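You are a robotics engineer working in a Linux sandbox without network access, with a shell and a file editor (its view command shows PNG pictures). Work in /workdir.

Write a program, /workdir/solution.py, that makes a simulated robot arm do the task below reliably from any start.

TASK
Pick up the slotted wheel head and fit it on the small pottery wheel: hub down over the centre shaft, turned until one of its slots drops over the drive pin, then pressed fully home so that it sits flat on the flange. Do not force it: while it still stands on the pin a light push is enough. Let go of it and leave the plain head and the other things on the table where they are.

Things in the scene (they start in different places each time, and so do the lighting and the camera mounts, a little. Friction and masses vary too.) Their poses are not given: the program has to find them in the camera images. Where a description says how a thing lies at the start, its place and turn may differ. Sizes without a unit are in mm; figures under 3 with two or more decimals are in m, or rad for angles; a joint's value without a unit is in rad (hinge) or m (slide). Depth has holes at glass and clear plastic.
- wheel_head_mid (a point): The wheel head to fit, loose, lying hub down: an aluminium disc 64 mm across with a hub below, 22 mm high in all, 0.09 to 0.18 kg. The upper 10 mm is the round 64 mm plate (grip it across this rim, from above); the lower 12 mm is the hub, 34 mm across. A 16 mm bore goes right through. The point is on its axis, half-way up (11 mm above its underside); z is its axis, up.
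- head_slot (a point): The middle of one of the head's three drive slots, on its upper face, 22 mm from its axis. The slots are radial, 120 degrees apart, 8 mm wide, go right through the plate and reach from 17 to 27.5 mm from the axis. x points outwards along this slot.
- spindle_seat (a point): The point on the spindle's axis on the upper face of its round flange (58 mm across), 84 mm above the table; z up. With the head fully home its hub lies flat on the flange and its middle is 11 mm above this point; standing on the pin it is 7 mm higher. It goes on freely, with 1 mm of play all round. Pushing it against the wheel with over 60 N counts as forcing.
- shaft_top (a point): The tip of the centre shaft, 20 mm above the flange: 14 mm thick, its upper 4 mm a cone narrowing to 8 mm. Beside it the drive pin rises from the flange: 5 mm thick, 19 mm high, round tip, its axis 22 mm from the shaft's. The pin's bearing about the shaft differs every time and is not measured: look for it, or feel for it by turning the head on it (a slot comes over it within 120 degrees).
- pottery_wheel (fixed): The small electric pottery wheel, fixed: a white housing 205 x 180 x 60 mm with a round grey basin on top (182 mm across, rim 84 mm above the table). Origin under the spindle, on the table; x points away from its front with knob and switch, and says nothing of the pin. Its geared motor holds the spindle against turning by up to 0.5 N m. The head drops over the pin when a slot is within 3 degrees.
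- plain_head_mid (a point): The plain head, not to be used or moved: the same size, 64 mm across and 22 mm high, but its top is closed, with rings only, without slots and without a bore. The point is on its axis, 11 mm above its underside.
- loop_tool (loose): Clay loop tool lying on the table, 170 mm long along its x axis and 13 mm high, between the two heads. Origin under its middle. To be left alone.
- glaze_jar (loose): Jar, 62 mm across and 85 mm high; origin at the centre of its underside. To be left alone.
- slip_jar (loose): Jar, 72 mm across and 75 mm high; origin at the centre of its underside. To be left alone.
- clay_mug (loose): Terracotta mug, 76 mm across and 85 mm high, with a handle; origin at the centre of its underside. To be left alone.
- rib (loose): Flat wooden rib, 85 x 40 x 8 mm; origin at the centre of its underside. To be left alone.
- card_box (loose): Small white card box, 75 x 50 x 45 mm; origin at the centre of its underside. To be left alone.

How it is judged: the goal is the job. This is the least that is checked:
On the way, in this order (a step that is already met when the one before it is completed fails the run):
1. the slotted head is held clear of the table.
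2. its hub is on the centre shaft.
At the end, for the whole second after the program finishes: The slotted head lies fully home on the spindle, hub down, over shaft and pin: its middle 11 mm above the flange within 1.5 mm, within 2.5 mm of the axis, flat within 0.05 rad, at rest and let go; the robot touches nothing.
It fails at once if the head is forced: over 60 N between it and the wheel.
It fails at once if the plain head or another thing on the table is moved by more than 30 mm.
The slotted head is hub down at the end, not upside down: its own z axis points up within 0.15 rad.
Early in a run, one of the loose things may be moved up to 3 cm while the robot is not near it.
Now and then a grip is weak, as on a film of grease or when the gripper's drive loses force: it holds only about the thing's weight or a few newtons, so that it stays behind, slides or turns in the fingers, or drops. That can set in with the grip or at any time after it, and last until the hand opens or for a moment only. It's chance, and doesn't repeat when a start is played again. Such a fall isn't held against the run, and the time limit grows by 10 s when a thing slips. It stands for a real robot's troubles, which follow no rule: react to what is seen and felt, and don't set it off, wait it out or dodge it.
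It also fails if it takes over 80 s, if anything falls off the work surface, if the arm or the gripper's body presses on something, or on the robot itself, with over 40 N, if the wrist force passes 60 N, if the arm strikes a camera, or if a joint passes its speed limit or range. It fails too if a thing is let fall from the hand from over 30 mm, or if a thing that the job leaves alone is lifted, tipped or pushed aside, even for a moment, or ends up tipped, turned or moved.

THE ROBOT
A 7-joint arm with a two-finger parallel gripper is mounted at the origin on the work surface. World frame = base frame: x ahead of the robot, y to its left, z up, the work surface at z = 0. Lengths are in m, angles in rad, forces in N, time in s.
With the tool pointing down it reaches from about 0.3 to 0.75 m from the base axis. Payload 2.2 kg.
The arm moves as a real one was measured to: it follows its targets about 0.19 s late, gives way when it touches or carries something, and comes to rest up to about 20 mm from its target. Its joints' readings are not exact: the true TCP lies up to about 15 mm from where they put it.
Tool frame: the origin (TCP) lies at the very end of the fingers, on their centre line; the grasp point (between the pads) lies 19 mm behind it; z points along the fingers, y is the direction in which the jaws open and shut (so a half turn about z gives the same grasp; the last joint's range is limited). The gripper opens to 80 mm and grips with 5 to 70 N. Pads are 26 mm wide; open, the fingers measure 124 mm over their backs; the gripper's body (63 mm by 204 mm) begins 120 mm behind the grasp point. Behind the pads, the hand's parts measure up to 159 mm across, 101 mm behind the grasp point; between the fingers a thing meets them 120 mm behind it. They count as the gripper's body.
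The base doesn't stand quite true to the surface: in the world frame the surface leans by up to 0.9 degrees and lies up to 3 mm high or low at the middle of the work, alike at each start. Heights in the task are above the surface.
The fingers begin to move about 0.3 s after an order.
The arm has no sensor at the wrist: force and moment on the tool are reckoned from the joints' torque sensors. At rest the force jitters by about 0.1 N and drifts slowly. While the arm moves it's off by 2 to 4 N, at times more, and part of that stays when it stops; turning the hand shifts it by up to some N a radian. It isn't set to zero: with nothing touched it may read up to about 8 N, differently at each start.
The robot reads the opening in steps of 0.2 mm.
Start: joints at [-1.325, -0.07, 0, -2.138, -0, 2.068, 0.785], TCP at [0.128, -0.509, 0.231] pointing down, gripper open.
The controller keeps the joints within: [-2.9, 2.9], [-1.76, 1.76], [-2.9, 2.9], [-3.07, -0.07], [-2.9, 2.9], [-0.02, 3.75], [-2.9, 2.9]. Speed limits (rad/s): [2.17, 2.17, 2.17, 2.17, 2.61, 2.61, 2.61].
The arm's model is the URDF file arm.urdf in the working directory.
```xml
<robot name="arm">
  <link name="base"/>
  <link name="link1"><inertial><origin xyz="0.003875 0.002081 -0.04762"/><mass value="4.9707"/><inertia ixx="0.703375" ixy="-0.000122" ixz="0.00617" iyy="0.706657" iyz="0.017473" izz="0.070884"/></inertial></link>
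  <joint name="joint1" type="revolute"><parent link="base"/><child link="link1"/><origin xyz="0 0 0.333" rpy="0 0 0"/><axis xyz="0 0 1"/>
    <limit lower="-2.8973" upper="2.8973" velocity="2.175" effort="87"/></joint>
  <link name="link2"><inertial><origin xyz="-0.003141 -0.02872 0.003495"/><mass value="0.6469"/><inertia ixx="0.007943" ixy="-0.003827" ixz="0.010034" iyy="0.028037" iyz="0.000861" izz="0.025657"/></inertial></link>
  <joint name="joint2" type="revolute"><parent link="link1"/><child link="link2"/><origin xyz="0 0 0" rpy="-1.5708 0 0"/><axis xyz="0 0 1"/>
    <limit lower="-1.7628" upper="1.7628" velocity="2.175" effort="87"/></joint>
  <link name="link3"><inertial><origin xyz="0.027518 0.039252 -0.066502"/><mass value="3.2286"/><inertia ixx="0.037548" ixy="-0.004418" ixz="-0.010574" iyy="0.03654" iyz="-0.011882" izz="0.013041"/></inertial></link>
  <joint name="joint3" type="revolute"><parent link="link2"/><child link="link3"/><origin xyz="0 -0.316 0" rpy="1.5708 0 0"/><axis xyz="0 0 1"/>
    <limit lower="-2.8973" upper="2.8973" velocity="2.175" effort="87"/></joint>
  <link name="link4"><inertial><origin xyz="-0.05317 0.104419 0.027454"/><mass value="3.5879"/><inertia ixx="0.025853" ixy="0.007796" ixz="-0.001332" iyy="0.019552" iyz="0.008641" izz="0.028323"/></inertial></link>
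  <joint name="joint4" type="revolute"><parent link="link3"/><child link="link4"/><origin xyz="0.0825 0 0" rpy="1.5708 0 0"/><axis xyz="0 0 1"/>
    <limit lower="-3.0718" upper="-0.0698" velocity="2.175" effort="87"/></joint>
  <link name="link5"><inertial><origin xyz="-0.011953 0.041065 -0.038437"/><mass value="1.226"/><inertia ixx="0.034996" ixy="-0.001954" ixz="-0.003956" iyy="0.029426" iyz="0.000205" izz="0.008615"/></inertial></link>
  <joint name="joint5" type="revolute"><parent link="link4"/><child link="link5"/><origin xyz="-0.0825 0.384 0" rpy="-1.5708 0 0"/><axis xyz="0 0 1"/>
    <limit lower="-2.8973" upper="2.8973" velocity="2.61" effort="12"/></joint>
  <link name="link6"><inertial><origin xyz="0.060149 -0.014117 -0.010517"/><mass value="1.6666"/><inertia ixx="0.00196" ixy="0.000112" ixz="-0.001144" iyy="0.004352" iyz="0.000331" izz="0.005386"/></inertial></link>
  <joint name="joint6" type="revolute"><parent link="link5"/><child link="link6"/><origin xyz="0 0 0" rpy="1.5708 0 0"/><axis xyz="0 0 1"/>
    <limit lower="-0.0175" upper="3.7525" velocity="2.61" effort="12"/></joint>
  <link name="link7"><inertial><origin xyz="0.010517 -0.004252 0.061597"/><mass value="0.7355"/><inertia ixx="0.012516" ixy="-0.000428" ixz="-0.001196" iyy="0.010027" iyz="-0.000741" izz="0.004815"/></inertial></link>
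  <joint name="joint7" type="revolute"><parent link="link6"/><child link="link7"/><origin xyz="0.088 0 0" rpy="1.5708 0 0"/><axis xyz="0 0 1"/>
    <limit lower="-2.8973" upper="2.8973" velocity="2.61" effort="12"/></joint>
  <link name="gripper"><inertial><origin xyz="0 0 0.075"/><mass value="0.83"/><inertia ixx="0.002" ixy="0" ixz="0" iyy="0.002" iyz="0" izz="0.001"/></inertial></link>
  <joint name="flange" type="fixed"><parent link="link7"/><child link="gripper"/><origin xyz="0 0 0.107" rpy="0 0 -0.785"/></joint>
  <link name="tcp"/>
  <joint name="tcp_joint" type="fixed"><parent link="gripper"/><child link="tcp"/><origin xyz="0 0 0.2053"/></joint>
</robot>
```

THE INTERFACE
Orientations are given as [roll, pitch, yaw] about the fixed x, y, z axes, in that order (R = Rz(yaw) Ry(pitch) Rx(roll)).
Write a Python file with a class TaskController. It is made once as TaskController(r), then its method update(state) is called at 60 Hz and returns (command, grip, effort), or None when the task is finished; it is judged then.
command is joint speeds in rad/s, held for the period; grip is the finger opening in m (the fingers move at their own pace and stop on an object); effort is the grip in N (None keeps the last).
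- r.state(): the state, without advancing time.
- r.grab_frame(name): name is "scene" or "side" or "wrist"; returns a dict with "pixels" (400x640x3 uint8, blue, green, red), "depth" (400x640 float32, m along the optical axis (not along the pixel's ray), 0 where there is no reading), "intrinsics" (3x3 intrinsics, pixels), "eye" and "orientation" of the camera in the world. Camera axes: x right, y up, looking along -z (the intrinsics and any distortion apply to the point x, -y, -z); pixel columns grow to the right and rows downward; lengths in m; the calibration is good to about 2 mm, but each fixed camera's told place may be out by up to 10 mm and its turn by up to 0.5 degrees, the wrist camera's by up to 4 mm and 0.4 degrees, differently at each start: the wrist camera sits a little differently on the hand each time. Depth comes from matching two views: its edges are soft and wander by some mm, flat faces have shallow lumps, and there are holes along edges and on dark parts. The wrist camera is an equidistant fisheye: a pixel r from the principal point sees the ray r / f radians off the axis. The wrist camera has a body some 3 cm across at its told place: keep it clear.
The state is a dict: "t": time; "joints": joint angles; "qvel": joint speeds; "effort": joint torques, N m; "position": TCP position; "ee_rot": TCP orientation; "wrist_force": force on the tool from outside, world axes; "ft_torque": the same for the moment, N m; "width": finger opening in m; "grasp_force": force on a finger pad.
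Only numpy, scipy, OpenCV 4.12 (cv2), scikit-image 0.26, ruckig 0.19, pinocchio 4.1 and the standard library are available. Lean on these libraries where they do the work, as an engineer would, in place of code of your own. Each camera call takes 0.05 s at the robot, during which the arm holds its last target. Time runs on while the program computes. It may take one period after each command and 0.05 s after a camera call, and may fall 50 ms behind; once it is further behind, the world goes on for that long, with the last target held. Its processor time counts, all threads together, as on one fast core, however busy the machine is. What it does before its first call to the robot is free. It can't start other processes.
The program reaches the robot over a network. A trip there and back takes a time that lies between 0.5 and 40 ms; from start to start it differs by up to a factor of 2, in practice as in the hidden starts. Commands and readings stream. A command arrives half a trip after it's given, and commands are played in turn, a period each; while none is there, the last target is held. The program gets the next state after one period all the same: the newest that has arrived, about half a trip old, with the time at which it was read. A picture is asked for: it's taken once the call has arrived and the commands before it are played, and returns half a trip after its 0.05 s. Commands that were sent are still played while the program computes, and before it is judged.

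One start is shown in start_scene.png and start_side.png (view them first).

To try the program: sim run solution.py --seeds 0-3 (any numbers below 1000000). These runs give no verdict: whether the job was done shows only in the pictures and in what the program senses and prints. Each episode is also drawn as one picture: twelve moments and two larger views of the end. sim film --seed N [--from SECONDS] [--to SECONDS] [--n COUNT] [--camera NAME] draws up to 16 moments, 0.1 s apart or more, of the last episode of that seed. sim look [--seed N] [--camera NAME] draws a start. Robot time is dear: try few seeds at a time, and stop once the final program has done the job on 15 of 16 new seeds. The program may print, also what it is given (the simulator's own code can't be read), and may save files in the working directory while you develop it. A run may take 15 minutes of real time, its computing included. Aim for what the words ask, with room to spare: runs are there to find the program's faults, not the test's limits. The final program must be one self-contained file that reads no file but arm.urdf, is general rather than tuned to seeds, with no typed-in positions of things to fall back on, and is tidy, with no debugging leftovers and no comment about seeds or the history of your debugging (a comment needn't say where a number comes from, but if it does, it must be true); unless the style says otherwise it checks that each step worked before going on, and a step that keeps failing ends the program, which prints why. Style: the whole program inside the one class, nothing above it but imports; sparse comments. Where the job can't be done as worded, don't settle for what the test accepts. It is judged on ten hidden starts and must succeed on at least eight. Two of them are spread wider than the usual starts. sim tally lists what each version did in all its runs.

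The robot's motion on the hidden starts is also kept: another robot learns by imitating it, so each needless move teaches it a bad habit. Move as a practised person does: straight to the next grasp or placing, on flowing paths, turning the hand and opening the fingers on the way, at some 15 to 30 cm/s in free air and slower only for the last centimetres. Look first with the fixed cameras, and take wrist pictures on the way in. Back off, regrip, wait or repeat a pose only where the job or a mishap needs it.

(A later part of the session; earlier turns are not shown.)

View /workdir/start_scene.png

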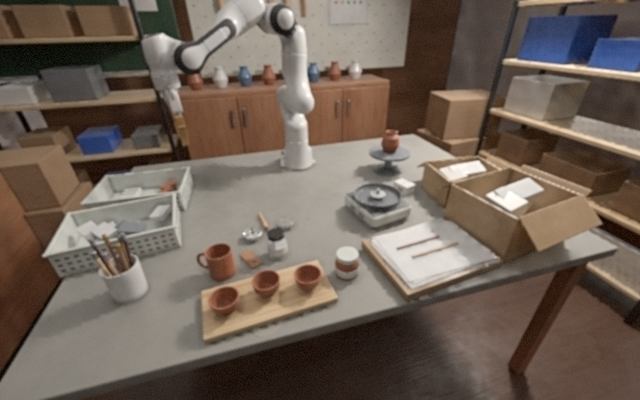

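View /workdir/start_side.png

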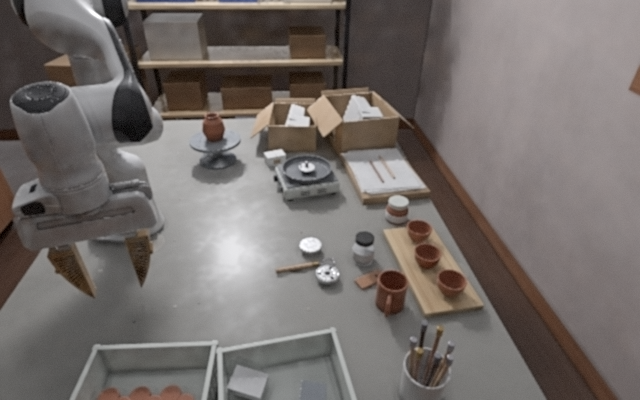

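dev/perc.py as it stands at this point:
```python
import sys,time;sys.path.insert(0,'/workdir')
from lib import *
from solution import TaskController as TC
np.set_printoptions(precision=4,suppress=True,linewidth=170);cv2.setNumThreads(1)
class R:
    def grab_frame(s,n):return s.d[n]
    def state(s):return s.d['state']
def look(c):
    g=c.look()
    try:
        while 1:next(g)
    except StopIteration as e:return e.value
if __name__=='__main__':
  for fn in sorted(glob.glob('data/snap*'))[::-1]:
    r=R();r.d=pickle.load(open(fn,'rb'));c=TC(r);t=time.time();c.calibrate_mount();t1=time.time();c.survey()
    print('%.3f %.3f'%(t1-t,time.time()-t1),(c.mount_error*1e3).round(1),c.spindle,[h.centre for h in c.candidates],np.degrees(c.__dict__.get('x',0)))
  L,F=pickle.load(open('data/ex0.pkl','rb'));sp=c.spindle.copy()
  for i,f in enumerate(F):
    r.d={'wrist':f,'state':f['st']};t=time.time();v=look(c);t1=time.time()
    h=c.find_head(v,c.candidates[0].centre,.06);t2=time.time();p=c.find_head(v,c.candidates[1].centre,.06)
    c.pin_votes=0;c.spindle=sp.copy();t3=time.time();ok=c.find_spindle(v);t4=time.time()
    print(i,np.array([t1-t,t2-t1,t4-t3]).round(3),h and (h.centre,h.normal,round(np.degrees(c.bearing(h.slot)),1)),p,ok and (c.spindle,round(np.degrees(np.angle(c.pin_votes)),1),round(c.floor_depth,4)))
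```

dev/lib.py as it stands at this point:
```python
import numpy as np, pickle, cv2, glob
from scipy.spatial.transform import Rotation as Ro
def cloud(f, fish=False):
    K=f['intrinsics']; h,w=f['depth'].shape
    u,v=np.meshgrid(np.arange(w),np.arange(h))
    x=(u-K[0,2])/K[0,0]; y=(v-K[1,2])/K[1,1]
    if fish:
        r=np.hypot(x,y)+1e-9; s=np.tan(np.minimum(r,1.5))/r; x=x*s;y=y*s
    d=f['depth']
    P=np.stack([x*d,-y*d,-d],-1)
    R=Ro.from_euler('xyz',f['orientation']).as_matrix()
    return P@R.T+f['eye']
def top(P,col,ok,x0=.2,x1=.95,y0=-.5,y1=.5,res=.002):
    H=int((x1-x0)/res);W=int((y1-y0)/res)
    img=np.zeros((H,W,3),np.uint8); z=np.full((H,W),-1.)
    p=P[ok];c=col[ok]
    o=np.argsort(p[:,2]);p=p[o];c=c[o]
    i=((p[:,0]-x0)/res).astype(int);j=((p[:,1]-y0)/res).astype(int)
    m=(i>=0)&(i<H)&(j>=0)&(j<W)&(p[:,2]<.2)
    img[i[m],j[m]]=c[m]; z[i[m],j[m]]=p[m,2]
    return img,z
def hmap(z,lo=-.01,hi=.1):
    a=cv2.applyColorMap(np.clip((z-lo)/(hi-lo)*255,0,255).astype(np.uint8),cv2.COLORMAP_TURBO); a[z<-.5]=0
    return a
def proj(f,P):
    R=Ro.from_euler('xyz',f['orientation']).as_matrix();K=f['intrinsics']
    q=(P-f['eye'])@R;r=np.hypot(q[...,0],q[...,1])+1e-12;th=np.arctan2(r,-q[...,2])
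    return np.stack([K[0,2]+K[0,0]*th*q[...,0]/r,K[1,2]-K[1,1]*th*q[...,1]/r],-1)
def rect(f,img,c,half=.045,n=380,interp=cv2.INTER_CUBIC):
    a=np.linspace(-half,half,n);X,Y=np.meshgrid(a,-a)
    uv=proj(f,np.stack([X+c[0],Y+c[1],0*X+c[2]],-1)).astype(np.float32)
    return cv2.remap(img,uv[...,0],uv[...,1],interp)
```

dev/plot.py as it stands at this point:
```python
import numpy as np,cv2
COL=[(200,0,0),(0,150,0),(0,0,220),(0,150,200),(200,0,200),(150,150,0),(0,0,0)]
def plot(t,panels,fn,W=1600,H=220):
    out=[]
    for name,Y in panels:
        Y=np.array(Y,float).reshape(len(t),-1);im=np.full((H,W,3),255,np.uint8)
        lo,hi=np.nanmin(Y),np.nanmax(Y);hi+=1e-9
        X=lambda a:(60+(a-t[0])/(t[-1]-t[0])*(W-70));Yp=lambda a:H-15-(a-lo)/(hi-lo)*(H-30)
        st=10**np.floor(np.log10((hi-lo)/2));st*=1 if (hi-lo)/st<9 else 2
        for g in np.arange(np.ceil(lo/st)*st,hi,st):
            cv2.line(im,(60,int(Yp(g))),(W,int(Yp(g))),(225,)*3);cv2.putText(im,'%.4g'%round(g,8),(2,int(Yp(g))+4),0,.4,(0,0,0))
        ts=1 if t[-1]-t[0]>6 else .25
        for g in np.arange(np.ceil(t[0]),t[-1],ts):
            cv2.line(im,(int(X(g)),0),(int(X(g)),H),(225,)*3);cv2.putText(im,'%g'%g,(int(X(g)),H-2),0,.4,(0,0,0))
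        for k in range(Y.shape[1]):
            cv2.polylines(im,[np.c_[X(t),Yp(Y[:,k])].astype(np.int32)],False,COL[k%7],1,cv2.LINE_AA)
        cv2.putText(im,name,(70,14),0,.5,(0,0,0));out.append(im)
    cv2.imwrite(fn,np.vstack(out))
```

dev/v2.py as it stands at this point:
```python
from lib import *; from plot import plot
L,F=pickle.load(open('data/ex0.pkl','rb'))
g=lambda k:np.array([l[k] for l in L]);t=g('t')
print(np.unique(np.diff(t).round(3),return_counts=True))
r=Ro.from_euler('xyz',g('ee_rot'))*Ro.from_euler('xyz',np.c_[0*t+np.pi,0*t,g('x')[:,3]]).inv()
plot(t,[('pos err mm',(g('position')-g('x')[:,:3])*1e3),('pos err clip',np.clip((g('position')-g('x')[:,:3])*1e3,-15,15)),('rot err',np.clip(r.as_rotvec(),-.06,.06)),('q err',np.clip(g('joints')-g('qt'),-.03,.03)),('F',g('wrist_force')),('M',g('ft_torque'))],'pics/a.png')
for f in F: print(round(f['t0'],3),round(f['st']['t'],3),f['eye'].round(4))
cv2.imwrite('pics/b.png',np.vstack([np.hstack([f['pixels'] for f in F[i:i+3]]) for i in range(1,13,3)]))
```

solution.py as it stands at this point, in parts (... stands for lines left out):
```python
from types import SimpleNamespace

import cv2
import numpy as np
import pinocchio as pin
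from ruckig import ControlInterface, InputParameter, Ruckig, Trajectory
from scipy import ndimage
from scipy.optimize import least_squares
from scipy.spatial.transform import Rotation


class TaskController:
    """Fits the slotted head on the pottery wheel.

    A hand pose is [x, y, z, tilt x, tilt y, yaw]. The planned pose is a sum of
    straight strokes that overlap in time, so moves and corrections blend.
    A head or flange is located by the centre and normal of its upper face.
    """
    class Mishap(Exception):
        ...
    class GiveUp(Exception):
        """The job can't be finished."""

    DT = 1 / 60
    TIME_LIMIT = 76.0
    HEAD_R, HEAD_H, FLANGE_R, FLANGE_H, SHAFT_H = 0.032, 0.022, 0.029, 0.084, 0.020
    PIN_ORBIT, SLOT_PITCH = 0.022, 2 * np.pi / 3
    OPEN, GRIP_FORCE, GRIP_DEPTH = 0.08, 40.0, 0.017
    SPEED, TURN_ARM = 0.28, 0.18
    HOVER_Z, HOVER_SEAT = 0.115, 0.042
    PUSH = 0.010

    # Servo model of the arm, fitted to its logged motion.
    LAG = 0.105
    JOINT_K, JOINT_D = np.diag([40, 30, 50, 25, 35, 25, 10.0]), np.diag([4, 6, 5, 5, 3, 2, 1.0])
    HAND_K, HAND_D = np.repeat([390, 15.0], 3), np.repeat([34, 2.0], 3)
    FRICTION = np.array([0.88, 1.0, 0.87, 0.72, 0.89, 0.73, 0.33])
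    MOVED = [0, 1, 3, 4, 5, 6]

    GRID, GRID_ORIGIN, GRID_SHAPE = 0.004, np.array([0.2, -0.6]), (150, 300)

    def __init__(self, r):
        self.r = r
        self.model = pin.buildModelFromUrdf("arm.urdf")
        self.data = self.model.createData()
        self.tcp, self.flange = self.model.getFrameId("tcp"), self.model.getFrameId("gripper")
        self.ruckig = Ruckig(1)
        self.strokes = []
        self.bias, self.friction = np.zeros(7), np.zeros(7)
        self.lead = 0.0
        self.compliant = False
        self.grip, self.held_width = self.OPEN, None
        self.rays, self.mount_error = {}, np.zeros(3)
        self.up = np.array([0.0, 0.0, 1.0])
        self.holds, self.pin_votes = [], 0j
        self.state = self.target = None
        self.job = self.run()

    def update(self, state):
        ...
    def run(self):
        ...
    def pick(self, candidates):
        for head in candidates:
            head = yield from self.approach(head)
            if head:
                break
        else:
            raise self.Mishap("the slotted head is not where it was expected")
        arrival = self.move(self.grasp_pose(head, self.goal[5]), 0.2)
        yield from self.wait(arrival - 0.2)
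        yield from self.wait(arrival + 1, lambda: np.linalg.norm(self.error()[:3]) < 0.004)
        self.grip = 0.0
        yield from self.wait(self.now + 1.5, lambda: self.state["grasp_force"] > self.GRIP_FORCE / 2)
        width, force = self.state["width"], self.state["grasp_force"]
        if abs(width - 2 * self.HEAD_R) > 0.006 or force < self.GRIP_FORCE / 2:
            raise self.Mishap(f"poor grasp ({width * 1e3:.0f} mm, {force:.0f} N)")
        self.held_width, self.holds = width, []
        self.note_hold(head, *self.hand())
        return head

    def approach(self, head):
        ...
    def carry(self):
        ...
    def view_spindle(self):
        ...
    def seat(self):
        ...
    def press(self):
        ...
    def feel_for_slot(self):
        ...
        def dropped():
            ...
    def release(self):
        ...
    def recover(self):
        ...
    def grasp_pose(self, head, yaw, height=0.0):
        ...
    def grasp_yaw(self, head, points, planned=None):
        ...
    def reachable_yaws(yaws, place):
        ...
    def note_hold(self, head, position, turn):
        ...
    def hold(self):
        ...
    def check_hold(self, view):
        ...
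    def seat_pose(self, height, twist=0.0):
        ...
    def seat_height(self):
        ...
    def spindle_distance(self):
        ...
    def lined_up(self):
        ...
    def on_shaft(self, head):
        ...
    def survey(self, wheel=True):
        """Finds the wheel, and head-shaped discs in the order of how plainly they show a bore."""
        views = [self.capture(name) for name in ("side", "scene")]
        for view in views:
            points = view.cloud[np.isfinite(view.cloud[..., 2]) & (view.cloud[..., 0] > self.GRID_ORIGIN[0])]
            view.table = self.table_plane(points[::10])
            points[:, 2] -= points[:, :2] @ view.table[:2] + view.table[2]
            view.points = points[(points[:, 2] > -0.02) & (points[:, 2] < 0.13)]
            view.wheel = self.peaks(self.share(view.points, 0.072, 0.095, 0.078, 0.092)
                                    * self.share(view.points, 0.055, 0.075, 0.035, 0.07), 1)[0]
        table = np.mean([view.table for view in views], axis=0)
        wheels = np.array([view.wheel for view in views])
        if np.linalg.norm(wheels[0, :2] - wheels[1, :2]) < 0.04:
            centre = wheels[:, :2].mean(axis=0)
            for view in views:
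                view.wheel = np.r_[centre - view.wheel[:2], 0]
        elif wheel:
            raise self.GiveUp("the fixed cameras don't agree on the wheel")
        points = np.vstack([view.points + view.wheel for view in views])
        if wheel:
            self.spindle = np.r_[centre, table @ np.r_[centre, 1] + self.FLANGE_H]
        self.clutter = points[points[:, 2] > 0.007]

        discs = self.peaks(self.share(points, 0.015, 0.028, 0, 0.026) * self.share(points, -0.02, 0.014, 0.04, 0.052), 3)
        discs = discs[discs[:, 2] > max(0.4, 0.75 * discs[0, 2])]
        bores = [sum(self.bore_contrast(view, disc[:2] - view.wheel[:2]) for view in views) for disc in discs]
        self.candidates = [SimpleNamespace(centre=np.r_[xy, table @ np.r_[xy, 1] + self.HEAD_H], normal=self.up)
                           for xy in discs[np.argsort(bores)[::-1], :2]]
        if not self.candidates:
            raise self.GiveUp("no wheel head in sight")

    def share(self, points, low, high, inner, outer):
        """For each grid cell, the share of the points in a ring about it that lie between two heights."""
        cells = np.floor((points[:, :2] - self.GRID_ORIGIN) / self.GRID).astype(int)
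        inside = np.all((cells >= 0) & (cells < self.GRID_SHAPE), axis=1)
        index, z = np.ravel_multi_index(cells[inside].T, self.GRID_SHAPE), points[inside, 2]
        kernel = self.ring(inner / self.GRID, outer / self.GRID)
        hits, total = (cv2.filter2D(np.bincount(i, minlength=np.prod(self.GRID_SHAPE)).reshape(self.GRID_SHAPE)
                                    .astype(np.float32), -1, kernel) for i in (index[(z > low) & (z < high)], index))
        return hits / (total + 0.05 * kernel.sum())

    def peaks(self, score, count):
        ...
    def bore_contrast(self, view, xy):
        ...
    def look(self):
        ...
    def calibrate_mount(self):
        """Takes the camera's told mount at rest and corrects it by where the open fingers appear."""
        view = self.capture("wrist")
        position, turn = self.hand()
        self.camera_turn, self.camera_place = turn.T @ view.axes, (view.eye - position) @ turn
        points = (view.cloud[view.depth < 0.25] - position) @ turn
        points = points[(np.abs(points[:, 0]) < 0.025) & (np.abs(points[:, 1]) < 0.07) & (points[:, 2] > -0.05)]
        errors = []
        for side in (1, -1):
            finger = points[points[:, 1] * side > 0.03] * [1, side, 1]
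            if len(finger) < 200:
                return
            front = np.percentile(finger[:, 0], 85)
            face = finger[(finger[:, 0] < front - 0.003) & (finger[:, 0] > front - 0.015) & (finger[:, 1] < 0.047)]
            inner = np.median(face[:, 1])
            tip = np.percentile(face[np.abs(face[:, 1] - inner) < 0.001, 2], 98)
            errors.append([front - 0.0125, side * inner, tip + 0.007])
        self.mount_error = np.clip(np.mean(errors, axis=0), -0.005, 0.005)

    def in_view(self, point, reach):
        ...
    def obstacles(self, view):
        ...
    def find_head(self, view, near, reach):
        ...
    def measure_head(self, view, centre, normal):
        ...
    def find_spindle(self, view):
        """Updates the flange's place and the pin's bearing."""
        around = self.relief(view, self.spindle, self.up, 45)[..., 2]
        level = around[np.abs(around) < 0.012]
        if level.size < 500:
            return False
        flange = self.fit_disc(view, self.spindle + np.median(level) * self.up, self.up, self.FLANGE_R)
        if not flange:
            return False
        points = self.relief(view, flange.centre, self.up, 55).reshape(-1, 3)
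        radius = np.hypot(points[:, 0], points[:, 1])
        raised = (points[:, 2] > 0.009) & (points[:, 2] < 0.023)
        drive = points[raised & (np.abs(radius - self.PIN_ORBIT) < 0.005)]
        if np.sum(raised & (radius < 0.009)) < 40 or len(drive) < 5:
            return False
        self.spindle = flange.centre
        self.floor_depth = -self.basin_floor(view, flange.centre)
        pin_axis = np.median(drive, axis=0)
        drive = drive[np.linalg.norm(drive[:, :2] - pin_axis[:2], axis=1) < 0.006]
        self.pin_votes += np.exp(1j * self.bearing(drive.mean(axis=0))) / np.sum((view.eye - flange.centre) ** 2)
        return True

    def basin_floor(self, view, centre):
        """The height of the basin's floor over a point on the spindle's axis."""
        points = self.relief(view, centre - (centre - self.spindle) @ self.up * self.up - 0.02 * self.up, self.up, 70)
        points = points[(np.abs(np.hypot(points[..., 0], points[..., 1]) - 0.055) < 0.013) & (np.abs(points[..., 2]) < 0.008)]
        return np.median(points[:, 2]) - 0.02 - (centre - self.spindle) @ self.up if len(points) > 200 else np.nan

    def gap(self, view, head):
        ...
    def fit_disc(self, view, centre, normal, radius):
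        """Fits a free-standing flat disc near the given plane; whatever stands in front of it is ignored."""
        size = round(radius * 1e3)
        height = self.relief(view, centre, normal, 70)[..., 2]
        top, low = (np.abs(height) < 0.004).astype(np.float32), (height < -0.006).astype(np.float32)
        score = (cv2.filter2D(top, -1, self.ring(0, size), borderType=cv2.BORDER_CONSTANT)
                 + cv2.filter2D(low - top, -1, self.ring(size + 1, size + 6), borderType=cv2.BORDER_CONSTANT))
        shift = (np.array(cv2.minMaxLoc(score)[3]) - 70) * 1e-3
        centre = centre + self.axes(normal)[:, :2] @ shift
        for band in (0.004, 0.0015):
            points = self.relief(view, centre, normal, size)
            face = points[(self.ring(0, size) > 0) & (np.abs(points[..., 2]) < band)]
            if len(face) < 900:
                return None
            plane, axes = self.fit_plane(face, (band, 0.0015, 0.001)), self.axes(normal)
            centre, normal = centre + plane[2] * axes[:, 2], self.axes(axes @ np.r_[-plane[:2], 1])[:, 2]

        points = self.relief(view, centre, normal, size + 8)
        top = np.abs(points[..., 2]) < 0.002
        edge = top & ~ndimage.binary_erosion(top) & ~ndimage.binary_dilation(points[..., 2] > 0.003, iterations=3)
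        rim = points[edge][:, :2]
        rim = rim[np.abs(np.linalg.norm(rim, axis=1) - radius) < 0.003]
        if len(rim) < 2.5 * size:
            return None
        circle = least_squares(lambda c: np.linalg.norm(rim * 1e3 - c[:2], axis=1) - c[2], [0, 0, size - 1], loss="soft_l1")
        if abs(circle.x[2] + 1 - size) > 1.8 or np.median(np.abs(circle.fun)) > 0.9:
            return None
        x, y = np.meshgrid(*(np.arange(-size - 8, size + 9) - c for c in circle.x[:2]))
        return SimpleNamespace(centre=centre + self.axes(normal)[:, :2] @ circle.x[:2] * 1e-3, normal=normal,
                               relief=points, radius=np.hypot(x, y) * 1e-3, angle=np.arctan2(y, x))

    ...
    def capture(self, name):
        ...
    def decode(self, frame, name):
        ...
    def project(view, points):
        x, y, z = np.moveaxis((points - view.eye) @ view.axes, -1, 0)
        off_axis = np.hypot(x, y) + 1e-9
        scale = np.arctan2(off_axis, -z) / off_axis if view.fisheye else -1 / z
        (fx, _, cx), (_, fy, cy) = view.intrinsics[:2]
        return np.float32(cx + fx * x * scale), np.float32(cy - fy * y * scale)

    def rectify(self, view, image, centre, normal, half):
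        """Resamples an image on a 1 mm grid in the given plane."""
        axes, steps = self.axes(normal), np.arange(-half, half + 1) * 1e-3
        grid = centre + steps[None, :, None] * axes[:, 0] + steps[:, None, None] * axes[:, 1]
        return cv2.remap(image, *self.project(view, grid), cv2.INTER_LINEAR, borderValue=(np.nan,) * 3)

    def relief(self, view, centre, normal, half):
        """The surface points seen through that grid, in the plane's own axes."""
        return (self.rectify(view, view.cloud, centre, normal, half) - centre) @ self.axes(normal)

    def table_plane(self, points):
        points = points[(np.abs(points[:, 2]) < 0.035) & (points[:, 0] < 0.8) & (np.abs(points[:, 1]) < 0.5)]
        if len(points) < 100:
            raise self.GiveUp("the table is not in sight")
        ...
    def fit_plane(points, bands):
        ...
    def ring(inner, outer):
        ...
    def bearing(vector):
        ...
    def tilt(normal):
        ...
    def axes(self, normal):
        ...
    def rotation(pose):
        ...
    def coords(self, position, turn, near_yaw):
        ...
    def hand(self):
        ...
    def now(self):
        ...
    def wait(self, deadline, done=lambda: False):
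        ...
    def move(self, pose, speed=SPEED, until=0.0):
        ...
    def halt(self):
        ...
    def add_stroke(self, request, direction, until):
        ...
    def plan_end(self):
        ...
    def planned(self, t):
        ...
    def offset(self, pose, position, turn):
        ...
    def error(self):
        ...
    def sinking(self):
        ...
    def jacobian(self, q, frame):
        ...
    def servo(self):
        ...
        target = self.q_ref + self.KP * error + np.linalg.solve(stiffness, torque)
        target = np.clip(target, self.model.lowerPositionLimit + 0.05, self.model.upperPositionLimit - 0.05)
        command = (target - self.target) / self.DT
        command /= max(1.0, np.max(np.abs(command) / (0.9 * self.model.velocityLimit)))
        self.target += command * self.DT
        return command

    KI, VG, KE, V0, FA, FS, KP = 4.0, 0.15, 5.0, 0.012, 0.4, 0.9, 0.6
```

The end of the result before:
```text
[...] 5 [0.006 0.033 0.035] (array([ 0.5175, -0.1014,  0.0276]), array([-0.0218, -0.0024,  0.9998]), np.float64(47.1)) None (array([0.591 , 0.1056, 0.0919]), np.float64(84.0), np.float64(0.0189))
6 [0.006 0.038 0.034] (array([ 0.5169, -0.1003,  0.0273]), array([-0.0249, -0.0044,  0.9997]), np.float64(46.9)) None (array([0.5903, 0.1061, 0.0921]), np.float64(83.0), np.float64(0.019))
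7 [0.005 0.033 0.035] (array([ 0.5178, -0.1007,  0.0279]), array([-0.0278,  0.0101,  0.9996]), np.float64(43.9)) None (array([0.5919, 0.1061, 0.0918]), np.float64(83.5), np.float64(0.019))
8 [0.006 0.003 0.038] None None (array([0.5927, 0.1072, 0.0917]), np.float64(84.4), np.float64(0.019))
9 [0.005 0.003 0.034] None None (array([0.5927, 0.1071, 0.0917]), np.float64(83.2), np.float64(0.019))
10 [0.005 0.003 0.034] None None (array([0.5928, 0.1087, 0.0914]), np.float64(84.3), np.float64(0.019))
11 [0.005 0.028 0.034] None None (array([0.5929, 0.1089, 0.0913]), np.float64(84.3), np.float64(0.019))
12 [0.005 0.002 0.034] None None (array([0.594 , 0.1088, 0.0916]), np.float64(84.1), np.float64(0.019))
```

```bash
cd /workdir; cat > dev/perc2.py <<'E'
from perc import *
from scipy.optimize import least_squares
from scipy import ndimage
import cProfile,pstats
r=R();r.d=pickle.load(open(sorted(glob.glob('data/snap*'))[0],'rb'));c=TC(r);c.calibrate_mount();c.survey();sp=c.spindle.copy()
L,F=pickle.load(open('data/ex0.pkl','rb'))
for i,f in enumerate(F):
    if i<3:continue
    r.d={'wrist':f,'state':f['st']};v=look(c);c.find_spindle(v)
    a=np.linspace(0,2*np.pi,90,endpoint=False);rr=np.arange(25,33,.1)*1e-3;E=c.axes(c.up)
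    G=c.spindle+(rr[None,:,None]*(np.cos(a)[:,None,None]*E[:,0]+np.sin(a)[:,None,None]*E[:,1]))
    g=ndimage.gaussian_filter1d(cv2.remap(v.gray.astype(np.float32),*c.project(v,G),cv2.INTER_CUBIC),3,axis=1,order=1)
    e=rr[g.argmin(1)]*1e3;s=least_squares(lambda p:e-p[0]*np.cos(a)-p[1]*np.sin(a)-p[2],[0,0,29],loss='cauchy',f_scale=.3).x
    print(i,'cam',((v.eye-c.spindle)*1e3).round(0),'colour-depth',s.round(2),'colour centre',(c.spindle*1e3+[s[0],s[1],0]).round(1))
for f in F:
    if np.abs(f['st']['qvel']).max()<.01:
        r.d={'wrist':f,'state':f['st']};d=TC(r);d.calibrate_mount();print(d.mount_error*1e3)
r.d={'wrist':F[4],'state':F[4]['st']}
def t():
    for _ in range(10):v=look(c);c.find_head(v,c.candidates[0].centre,.06);c.find_spindle(v);c.grasp_yaw(c.candidates[0],c.obstacles(v),0)
cProfile.run('t()','/tmp/p');pstats.Stats('/tmp/p').sort_stats('tottime').print_stats(14)
r.d=pickle.load(open(sorted(glob.glob('data/snap*'))[0],'rb'))
cProfile.run('c.survey()','/tmp/p');pstats.Stats('/tmp/p').sort_stats('tottime').print_stats(8)
E
OMP_NUM_THREADS=1 python dev/perc2.py | cut -c1-170
```

```text
3 cam [ -45. -242.  251.] colour-depth [-0.39  0.64 28.72] colour centre [590.9 105.1  91.6]
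4 cam [ -25. -190.  235.] colour-depth [-0.04  0.98 28.7 ] colour centre [591.4 105.9  92. ]
5 cam [ -24. -191.  231.] colour-depth [ 0.16  0.71 28.71] colour centre [591.3 106.1  91.9]
6 cam [ -20. -189.  164.] colour-depth [-0.14  0.63 28.67] colour centre [590.2 106.9  92.1]
7 cam [-17. -94. 265.] colour-depth [-0.16  0.09 28.54] colour centre [591.8 106.2  91.8]
8 cam [ -6.   5. 265.] colour-depth [-0.09  0.09 28.62] colour centre [592.6 107.2  91.7]
9 cam [ -5.  10. 264.] colour-depth [-0.03  0.22 28.61] colour centre [592.6 107.4  91.7]
10 cam [ 23.  74. 246.] colour-depth [ 0.15 -0.1  28.54] colour centre [592.9 108.7  91.4]
11 cam [ 26.  76. 247.] colour-depth [ 0.07 -0.11 28.47] colour centre [592.9 108.7  91.3]
12 cam [ 59.   0. 240.] colour-depth [-0.26  0.08 28.54] colour centre [593.8 108.9  91.6]
[-2.0376  1.2779  4.8451]
[-0.4655  1.3449  5.    ]
[-2.0597  1.2421  2.1857]
[-2.001   1.3424  5.    ]
[-2.0592  1.2879  5.    ]
[-1.9319  1.3089  5.    ]
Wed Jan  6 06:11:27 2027    /tmp/p

         79258 function calls (79148 primitive calls) in 0.835 seconds

   Ordered by: internal time
   List reduced from 322 to 14 due to restriction <14>

   ncalls  tottime  percall  cumtime  percall filename:lineno(function)
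       40    0.337    0.008    0.337    0.008 {filter2D}
      110    0.048    0.000    0.053    0.000 /workdir/solution.py:578(project)
       10    0.031    0.003    0.051    0.005 /workdir/solution.py:277(grasp_yaw)
       10    0.029    0.003    0.039    0.004 /workdir/solution.py:447(obstacles)
       10    0.021    0.002    0.033    0.003 /workdir/solution.py:558(decode)
     1857    0.021    0.000    0.021    0.000 {method 'reduce' of 'numpy.ufunc' objects}
      110    0.021    0.000    0.021    0.000 {remap}
      110    0.020    0.000    0.098    0.001 /workdir/solution.py:586(rectify)
      110    0.018    0.000    0.123    0.001 /workdir/solution.py:592(relief)
       20    0.014    0.001    0.586    0.029 /workdir/solution.py:520(fit_disc)
       50    0.013    0.000    0.048    0.001 /workdir/solution.py:602(fit_plane)
       50    0.009    0.000    0.009    0.000 {built-in method scipy.ndimage._nd_image.binary_erosion}


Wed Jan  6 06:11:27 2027    /tmp/p

         1862 function calls in 0.259 seconds

   Ordered by: internal time
   List reduced from 132 to 8 due to restriction <8>

   ncalls  tottime  percall  cumtime  percall filename:lineno(function)
       12    0.181    0.015    0.181    0.015 {filter2D}
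        6    0.027    0.005    0.224    0.037 /workdir/solution.py:382(share)
        1    0.020    0.020    0.259    0.259 /workdir/solution.py:351(survey)
       42    0.011    0.000    0.011    0.000 {method 'reduce' of 'numpy.ufunc' objects}
        2    0.004    0.002    0.007    0.004 /workdir/solution.py:558(decode)
       66    0.002    0.000    0.002    0.000 {method 'astype' of 'numpy.ndarray' objects}
       18    0.002    0.000    0.183    0.010 /workdir/solution.py:388(<genexpr>)
        2    0.001    0.001    0.001    0.001 {transform}
```

```bash
cd /workdir; python - <<'E'
s=open('solution.py').read()
def rep(a,b):
    global s
    assert s.count(a)==1,(s.count(a),a)
    s=s.replace(a,b)
rep("from scipy.spatial","from scipy.signal import fftconvolve\nfrom scipy.spatial")
rep("        self.r = r\n","        self.r = r\n        cv2.setNumThreads(1)\n")
rep("""        hits, total = (cv2.filter2D(np.bincount(i, minlength=np.prod(self.GRID_SHAPE)).reshape(self.GRID_SHAPE)
                                    .astype(np.float32), -1, kernel) for i in (index[(z > low) & (z < high)], index))
""","""        counts = [np.bincount(i, minlength=np.prod(self.GRID_SHAPE)) for i in (index[(z > low) & (z < high)], index)]
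        hits, total = (fftconvolve(np.float32(c.reshape(self.GRID_SHAPE)), kernel, "same") for c in counts)
""")
rep("(150, 300)","(170, 300)")
rep("""0.04, 0.052), 3)
        discs = discs[discs[:, 2] > max(0.4, 0.75 * discs[0, 2])]""","""0.04, 0.052), 5)
        discs = discs[np.hypot(discs[:, 0], discs[:, 1]) < self.REACH]
        discs = discs[discs[:, 2] > max(0.4, 0.65 * discs[:, 2].max(initial=0))]""")
rep("    SPEED, TURN_ARM = 0.28, 0.18\n","    SPEED, TURN_ARM, REACH = 0.28, 0.18, 0.78\n")
rep("""        height = self.relief(view, centre, normal, 70)[..., 2]
        top, low = (np.abs(height) < 0.004).astype(np.float32), (height < -0.006).astype(np.float32)
        score = (cv2.filter2D(top, -1, self.ring(0, size), borderType=cv2.BORDER_CONSTANT)
                 + cv2.filter2D(low - top, -1, self.ring(size + 1, size + 6), borderType=cv2.BORDER_CONSTANT))
        shift = (np.array(cv2.minMaxLoc(score)[3]) - 70) * 1e-3
""","""        height = self.relief(view, centre, normal, 70, 2)[..., 2]
        top, low = np.float32(np.abs(height) < 0.004), np.float32(height < -0.006)
        score = (fftconvolve(top, self.ring(0, size / 2), "same")
                 + fftconvolve(low - top, self.ring(size / 2, size / 2 + 3), "same"))
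        shift = (2 * np.array(cv2.minMaxLoc(score)[3]) - 70) * 1e-3
""")
rep("""        rim = points[edge][:, :2]
        rim = rim[np.abs(np.linalg.norm(rim, axis=1) - radius) < 0.003]
        if len(rim) < 2.5 * size:
            return None
        circle = least_squares(lambda c: np.linalg.norm(rim * 1e3 - c[:2], axis=1) - c[2], [0, 0, size - 1], loss="soft_l1")
        if abs(circle.x[2] + 1 - size) > 1.8 or np.median(np.abs(circle.fun)) > 0.9:
            return None
        x, y = np.meshgrid(*(np.arange(-size - 8, size + 9) - c for c in circle.x[:2]))
        return SimpleNamespace(centre=centre + self.axes(normal)[:, :2] @ circle.x[:2] * 1e-3, normal=normal,
""","""        edge, circle = points[edge][:, :2] * 1e3, np.array([0, 0, size - 1.0])
        for band in (3.5, 2.0):
            rim = edge[np.abs(np.linalg.norm(edge - circle[:2], axis=1) - circle[2]) < band]
            if len(rim) < 2.5 * size:
                return None
            fit = least_squares(lambda c: np.linalg.norm(rim - c[:2], axis=1) - c[2], circle, loss="soft_l1", ftol=1e-3)
            circle = fit.x
        if abs(circle[2] + 1 - size) > 1.8 or np.median(np.abs(fit.fun)) > 0.8:
            return None
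        x, y = np.meshgrid(*(np.arange(-size - 8, size + 9) - c for c in circle[:2]))
        return SimpleNamespace(centre=centre + self.axes(normal)[:, :2] @ circle[:2] * 1e-3, normal=normal,
""")
rep('''normal, half):
        """Resamples an image on a 1 mm grid in the given plane."""
        axes, steps = self.axes(normal), np.arange(-half, half + 1) * 1e-3''','''normal, half, step=1):
        """Resamples an image on a square grid in the given plane; half width and step in mm."""
        axes, steps = self.axes(normal), np.arange(-half, half + 1, step) * 1e-3''')
rep("def relief(self, view, centre, normal, half):","def relief(self, view, centre, normal, half, step=1):")
rep("view.cloud, centre, normal, half) - centre)","view.cloud, centre, normal, half, step) - centre)")
rep("self.up, 45)[..., 2]","self.up, 45, 2)[..., 2]");rep("level.size < 500","level.size < 120")
rep("* self.up, self.up, 70)","* self.up, self.up, 70, 2)");rep("if len(points) > 200 else","if len(points) > 100 else")
rep("""        points = (view.cloud[view.depth < 0.25] - position) @ turn
""","""        fingers = ndimage.binary_erosion(view.depth < 0.2, iterations=2)
        points = (view.cloud[fingers] - position) @ turn
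""")
rep("""        arrival = self.move(self.grasp_pose(head, self.goal[5]), 0.2)
        yield from self.wait(arrival - 0.2)
""","""        arrival = self.move(self.grasp_pose(head, self.goal[5]), 0.2)
        if self.state["position"][2] > self.goal[2] + 0.07:
            yield from self.wait(arrival - 0.65)
            found = self.find_head((yield from self.look()), head.centre, 0.05)
            if found and np.linalg.norm(found.centre - head.centre) > 0.008:
                raise self.Mishap("the head has moved")
            head = found or head
            arrival = self.move(self.grasp_pose(head, self.goal[5]), until=arrival - 0.2)
            arrival = self.plan_end()
        yield from self.wait(arrival - 0.2)
""")
rep("            arrival = self.move(self.grasp_pose(head, self.goal[5]), until=arrival - 0.2)\n","            self.move(self.grasp_pose(head, self.goal[5]), until=arrival - 0.2)\n")
rep("= 4.0, 0.15, 5.0, 0.012, 0.4, 0.9, 0.6","= 4.0, 0.4, 8.0, 0.012, 0.4, 0.9, 0.6")
open('solution.py','w').write(s)
E
cat > dev/mount.py <<'E'
from perc import *
L,F=pickle.load(open('data/ex0.pkl','rb'));r=R()
for f in F:
    if np.abs(f['st']['qvel']).max()<.01:
        r.d={'wrist':f,'state':f['st']};d=TC(r);d.calibrate_mount();print(d.mount_error*1e3)
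o=[]
for fn in sorted(glob.glob('data/snap*')):
    r.d=pickle.load(open(fn,'rb'));d=TC(r);d.calibrate_mount();o.append(d.mount_error*1e3)
print(np.array(o),np.mean(o,0))
E
OMP_NUM_THREADS=1 python dev/mount.py; OMP_NUM_THREADS=1 python dev/perc.py | sed 's/array//g;s/np.float64//g'
```

```text
[-2.1041  1.2697 -3.0543]
[-2.0634  1.3161 -3.7387]
[-2.1283  1.2432 -3.4363]
[-2.0455  1.3474 -2.4798]
[-2.1002  1.2884 -3.3141]
[-2.143   1.3382 -3.8189]
[[-2.2242  1.2272 -2.5438]
 [-1.4986 -2.8273 -4.1333]
 [ 2.8209  1.0867 -1.5508]
 [-2.7971  0.5783 -2.7431]
 [ 0.8917  0.0425 -1.7194]
 [ 0.1057  0.0213 -4.378 ]
 [-0.0831  1.1608 -5.    ]
 [-0.2868 -1.0952 -5.    ]
 [-0.855  -1.2777 -5.    ]
 [ 0.0554  1.5252 -3.9561]] [-0.3871  0.0442 -3.6025]
0.030 0.116 [ 0.1  1.5 -4. ] [0.596  0.128  0.0845] [([ 0.382 , -0.266 ,  0.0155]), ([ 0.482 , -0.15  ,  0.0177])] 0.0
0.020 0.110 [-0.9 -1.3 -5. ] [0.55   0.2    0.0794] [([ 0.45  , -0.19  ,  0.0151]), ([ 0.51  , -0.394 ,  0.0146])] 0.0
0.020 0.110 [-0.3 -1.1 -5. ] [0.574  0.204  0.0884] [([ 0.522 , -0.322 ,  0.0212]), ([ 0.494 , -0.178 ,  0.0225])] 0.0
0.019 0.112 [-0.1  1.2 -5. ] [0.576  0.134  0.0858] [([ 0.55  , -0.306 ,  0.0193]), ([ 0.506 , -0.13  ,  0.0206])] 0.0
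0.018 0.120 [ 0.1  0.  -4.4] [0.526  0.118  0.0745] [([ 0.562 , -0.194 ,  0.0121]), ([ 0.502 , -0.406 ,  0.0112])] 0.0
0.024 0.161 [ 0.9  0.  -1.7] [0.604 0.148 0.088] [([ 0.434 , -0.234 ,  0.0226]), ([ 0.53  , -0.322 ,  0.0217])] 0.0
0.049 0.169 [-2.8  0.6 -2.7] [0.542  0.132  0.0831] [([ 0.562 , -0.406 ,  0.0142]), ([ 0.538 , -0.202 ,  0.0167])] 0.0
0.059 0.167 [ 2.8  1.1 -1.6] [0.594  0.184  0.0905] [([ 0.43  , -0.114 ,  0.0255]), ([ 0.534 , -0.39  ,  0.0237])] 0.0
0.060 0.183 [-1.5 -2.8 -4.1] [0.568  0.202  0.0788] [([ 0.402 , -0.278 ,  0.0121]), ([ 0.454 , -0.162 ,  0.0133])] 0.0
0.063 0.185 [-2.2  1.2 -2.5] [0.574  0.122  0.0892] [([ 0.494 , -0.074 ,  0.0248]), ([ 0.538 , -0.41  ,  0.0202])] 0.0
0 [0.005 0.002 0.003] None None False
1 [0.005 0.002 0.015] None None (([0.5876, 0.1008, 0.0819]), (80.9), (0.0188))
2 [0.006 0.014 0.019] (([ 0.5126, -0.0882,  0.0215]), ([-0.0209,  0.0091,  0.9997]), (46.4)) None (([0.5895, 0.1022, 0.0845]), (82.7), (0.019))
3 [0.005 0.015 0.013] (([ 0.517 , -0.1023,  0.0227]), ([-0.0231, -0.0001,  0.9997]), (46.4)) None (([0.5913, 0.1043, 0.0865]), (81.3), (0.019))
4 [0.005 0.016 0.013] (([ 0.5174, -0.1016,  0.0226]), ([-0.024 , -0.0018,  0.9997]), (46.8)) None (([0.5915, 0.105 , 0.0869]), (85.7), (0.0189))
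5 [0.005 0.02  0.015] (([ 0.5176, -0.1013,  0.0225]), ([-0.0218, -0.0024,  0.9998]), (47.1)) None (([0.5911, 0.1056, 0.0868]), (84.0), (0.0189))
6 [0.005 0.018 0.016] (([ 0.5169, -0.1002,  0.0222]), ([-0.0245, -0.0041,  0.9997]), (46.9)) None (([0.5903, 0.1062, 0.087 ]), (82.8), (0.019))
7 [0.007 0.016 0.013] (([ 0.518 , -0.1007,  0.0227]), ([-0.0277,  0.0102,  0.9996]), (44.0)) None (([0.5921, 0.1061, 0.0867]), (83.5), (0.019))
8 [0.005 0.003 0.012] None None (([0.5928, 0.1073, 0.0866]), (84.4), (0.019))
9 [0.005 0.003 0.012] None None (([0.5928, 0.1073, 0.0866]), (83.1), (0.019))
10 [0.005 0.002 0.013] None None (([0.5929, 0.1089, 0.0863]), (84.3), (0.019))
11 [0.005 0.007 0.016] None None (([0.5929, 0.109 , 0.0862]), (84.3), (0.019))
12 [0.005 0.002 0.015] None None (([0.5941, 0.1087, 0.0865]), (84.4), (0.019))
```

```bash
cd /workdir; sed -i 's/front - 0.0125, side \* inner, tip + 0.007/front - 0.0122, side * inner, tip + 0.0107/' solution.py
cat > dev/wrap.py <<'E'

import pickle, time, traceback
class TaskController(Base):
    def __init__(s, r):
        super().__init__(r); s.log=[]; s.frames=[]; s.name=None; s.ev=[]
    def p(s,*a):
        with np.printoptions(precision=1,suppress=True,linewidth=200): print('%.2f'%s.now,*a)
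    def decode(s,frame,name):
        s.frames.append(dict(frame,name=name,st=s.state))
        if name=='side' and not s.name: s.name='%d_%d'%(frame['eye'][0]*1e4,time.time()%1e5); print('log',s.name)
        return super().decode(frame,name)
    def find_head(s,*a):
        h=super().find_head(*a); s.p('find_head',h and (h.centre*1e3,h.normal[:2]*1e3)); return h
    def grasp_yaw(s,*a):
        y=super().grasp_yaw(*a); s.p('yaw',round(np.degrees(y))); return y
    def note_hold(s,*a):
        super().note_hold(*a);h=s.holds[-1]; s.p('hold',h.centre*1e3,h.normal[:2]*1e3,'%.1f'%(np.degrees(s.bearing(h.slot))%120),len(s.holds),'w %.1f F %.0f'%(s.state['width']*1e3,s.state['grasp_force']))
    def find_spindle(s,v):
        o=s.pin_votes;k=super().find_spindle(v); s.p('spindle',k,s.spindle*1e3,'%.1f'%np.degrees(np.angle(s.pin_votes-o)),'d %.0f'%(1e3*s.spindle_distance())); return k
    def gap(s,*a):
        g=super().gap(*a); s.p('gap %.1f'%(g*1e3),'off',(a[1].centre-s.spindle)*1e3,'err',s.error()*1e3); return g
    def press(s):
        s.p('press err',s.error()*1e3,'h %.1f'%(s.seat_height()*1e3)); return (yield from super().press())
    def feel_for_slot(s):
        s.p('FEEL'); yield from super().feel_for_slot()
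    def update(s,st):
        t=time.process_time()
        try: o=super().update(st)
        except Exception: print(traceback.format_exc()); o=None
        if o is None:
            pickle.dump((s.log,s.frames),open('data/run_%s.pkl'%s.name,'wb')); return None
        s.log.append(dict(s.state,err=s.error(),cmd=o[0],grip=o[1],cpu=time.process_time()-t,comp=s.compliant,h=s.seat_height() if s.holds else np.nan))
        return o
E
cat > dev/go.sh <<'E'
cd /workdir; sed 's/^class TaskController:/class Base:/' solution.py > dev/run.py; cat dev/wrap.py $2 >> dev/run.py; sim run dev/run.py --seeds $1 | sed 's/array//g'
E
cat > dev/show.py <<'E'
import sys
from lib import *; from plot import plot
L,F=pickle.load(open(glob.glob('data/run_%s*'%sys.argv[1])[-1],'rb'))
g=lambda k:np.array([l[k] for l in L]);t=g('t')
sp=np.linalg.norm(np.gradient(g('position'),t,axis=0),axis=1)
plot(t,[('err mm',np.clip(g('err')[:,:3]*1e3,-15,15)),('rot',g('err')[:,3:]),('speed, z',np.c_[sp,g('position')[:,2]]),('F',g('wrist_force')),('width, grip F',np.c_[g('width')*1e3,g('grasp_force')]),('h',np.clip(np.nan_to_num(g('h')*1e3,nan=45),-10,45)),('cpu',g('cpu'))],'pics/a.png',H=180)
W=[cv2.putText(f['pixels'].copy(),'%.2f'%f['st']['t'],(5,20),0,.7,(0,0,255),2) for f in F if f['name']=='wrist'][1:][int(sys.argv[2]) if len(sys.argv)>2 else 0:][:12];W+=[W[0]*0]*(-len(W)%3)
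cv2.imwrite('pics/b.png',np.vstack([np.hstack(W[i:i+3]) for i in range(0,len(W),3)]))
E
bash dev/go.sh 0-1
```

```text
seed 0: ran (11.39 s, 0.16 s of it while the program computed)
  peaks (forces smoothed over 0.04 s; joint_speed as a share of its limit): {'wrist_N': 8.8, 'joint_speed': 0.64}
  printed:
    log 4660_15972
    0.23 yaw -40
    2.27 find_head (([514.2, -85.9,  27.2]), ([-30.2,   4.6]))
    2.27 yaw -110
    3.31 find_head (([515.4, -84.5,  26.6]), ([-34.7,   4.7]))
    3.31 yaw -110
    3.80 find_head (([514.6, -84.4,  26.5]), ([-32.9,   4.9]))
    4.70 hold [ -0.1  -0.1 -17.3] [-0.1 -0.3] 83.5 1 w 60.4 F 31
    5.19 hold [ -0.7  -0.3 -17.3] [-0.1  2.1] 83.2 2 w 60.0 F 40
    6.82 hold [ -0.6  -0.3 -17.3] [-0.4  2.6] 82.2 3 w 60.0 F 40
    6.82 spindle True [593.1 107.8  91.7] 83.5 d 63
    6.92 hold [ -0.7  -0.4 -17.3] [-0.2  2.2] 83.4 4 w 60.0 F 40
    6.92 spindle True [593.1 108.2  91.6] 84.5 d 51
    7.03 hold [ -0.6  -0.2 -17.3] [1.7 3.1] 82.8 5 w 60.0 F 40
    7.03 spindle True [592.8 108.3  91.6] 81.3 d 41
    7.63 press err [ 0.3  0.4  0.6  3.2 -2.2  0.3] h 38.0
    8.72 hold [ -0.7  -0.2 -17.4] [3.  3.9] 83.4 6 w 60.0 F 40
    8.72 gap -0.1 off [-0.1 -0.6 21.5] err [ -0.4   0.4 -11.4   2.    0.7  -0. ]
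    10.00 find_head (([593.5, 107.4, 113. ]), ([-25.8,  -6.8]))
    10.00 gap -0.1 off [ 0.7 -0.9 21.4] err [-0.1 -0.1  0.   0.1  0.3 -0. ]
    The slotted head is home.
seed 1: ran (14.01 s, 0.28 s of it while the program computed)
  peaks (forces smoothed over 0.04 s; joint_speed as a share of its limit): {'wrist_N': 5.67, 'joint_speed': 0.72}
  printed:
    /workdir/dev/run.py:479: RuntimeWarning: Degrees of freedom <= 0 for slice
      normal = np.linalg.eigh(np.cov(patch.T))[1][:, 0]
    numpy/lib/_function_base_impl.py:2914: RuntimeWarning: divide by zero encountered in divide
      c *= np.true_divide(1, fact)
    numpy/lib/_function_base_impl.py:2914: RuntimeWarning: invalid value encountered in multiply
      c *= np.true_divide(1, fact)
    log 4653_15972
    0.18 yaw 0
    1.22 find_head None
    1.77 find_head (([ 409. , -290.2,   23.7]), ([-20.1,   6.2]))
    1.77 yaw -5
    2.44 find_head (([ 410.1, -288.7,   23.6]), ([-19.1,  12.8]))
    3.33 hold [ -0.2   0.2 -17.2] [-0.5 -3.3] 90.3 1 w 60.4 F 29
    3.83 hold [ -1.   -0.1 -16.9] [-1.6  1.4] 90.1 2 w 60.0 F 40
    5.54 hold [ -0.7  -0.1 -16.9] [-0.8  1.6] 89.3 3 w 60.0 F 40
    5.54 spindle False [566.  202.   78.9] 0.0 d 135
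    5.75 hold [ -0.7   0.2 -16.9] [-2.   0.7] 90.1 4 w 60.0 F 40
    5.75 spindle False [566.  202.   78.9] 0.0 d 78
    5.90 hold [ -0.8   0.1 -16.9] [-1.7  1.1] 90.6 5 w 60.0 F 40
    5.90 spindle False [566.  202.   78.9] 0.0 d 45
    6.65 hold [ -0.7   0.  -16.9] [-1.   1.3] 89.8 6 w 60.0 F 40
    6.65 spindle False [566.  202.   78.9] 0.0 d 62
    6.85 hold [ -0.8   0.1 -16.9] [-1.1 -0.2] 90.4 7 w 60.0 F 40
    6.85 spindle False [566.  202.   78.9] 0.0 d 66
    7.04 hold [ -0.6   0.3 -16.9] [-0.7  0.3] 90.4 8 w 60.0 F 40
    7.04 spindle False [566.  202.   78.9] 0.0 d 66
    7.0 s: the spindle can't be made out.
    7.67 find_head (([534.1, 150.4,  95.8]), ([124.1, 127.7]))
    7.67 yaw 55
    7.96 find_head (([534. , 150.5,  95.8]), ([126.4, 126.9]))
    7.96 yaw 55
    8.99 hold [ -0.7   0.5 -14.7] [3.2 1.2] 89.8 1 w 60.4 F 30
    9.54 hold [  0.2   0.  -13.6] [2.4 0.5] 88.2 1 w 60.0 F 40
    10.12 hold [  0.2   0.  -13.5] [2.7 0.3] 88.1 2 w 60.6 F 10
    10.12 spindle False [566.  202.   78.9] 0.0 d 68
    10.33 find_head (([525.9, 146.1, 135.4]), ([-26.5, -11.1]))
    10.33 hold [ 0.2 -0.2 -9.3] [-4.5  0.7] 88.7 1 w 56.4 F 40
    10.33 spindle False [566.  202.   78.9] 0.0 d 68
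    10.53 hold [ 0.4  0.  -9.3] [-6.1  0.8] 87.8 2 w 56.4 F 40
    10.53 spindle False [566.  202.   78.9] 0.0 d 66
    10.5 s: the spindle can't be made out.
    11.19 find_head (([533.6, 150.8,  98.2]), ([406.7, 416.8]))
    11.19 yaw 56
    11.87 find_head None
    12.48 find_head None
    12.5 s: the slotted head is not where it was expected.
    Traceback (most recent call last):
      File "/workdir/dev/run.py", line 88, in run
        head = yield from self.pick(candidates)
               ^^^^^^^^^^^^^^^^^^^^^^^^^^^^^^^^
      File "/workdir/dev/run.py", line 106, in pick
        raise self.Mishap("the slotted head is not where it was expected")
    program.Base.Mishap: the slotted head is not where it was expected
    
    During handling of the above exception, another exception occurred:
    
    Traceback (most recent call last):
      File "/workdir/dev/run.py", line 784, in update
        try: o=super().update(st)
               ~~~~~~~~~~~~~~^^^^
      File "/workdir/dev/run.py", line 72, in update
        next(self.job)
        ~~~~^^^^^^^^^^
      File "/workdir/dev/run.py", line 97, in run
        candidates = yield from self.recover()
                     ^^^^^^^^^^^^^^^^^^^^^^^^^
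      File "/workdir/dev/run.py", line 268, in recover
        head = self.find_head(view, place, 0.3)
      File "/workdir/dev/run.py", line 769, in find_head
        h=super().find_head(*a); s.p('find_head',h and (h.centre*1e3,h.normal[:2]*1e3)); return h
      File "/workdir/dev/run.py", line 479, in find_head
        normal = np.linalg.eigh(np.cov(patch.T))[1][:, 0]
                 ~~~~~~~~~~~~~~^^^^^^^^^^^^^^^^^
    numpy.linalg.LinAlgError: Eigenvalues did not converge
seed 0 drawn, picture: /workdir/pics/film_13_0.png
seed 1 drawn, picture: /workdir/pics/film_13_1.png
2 run
```

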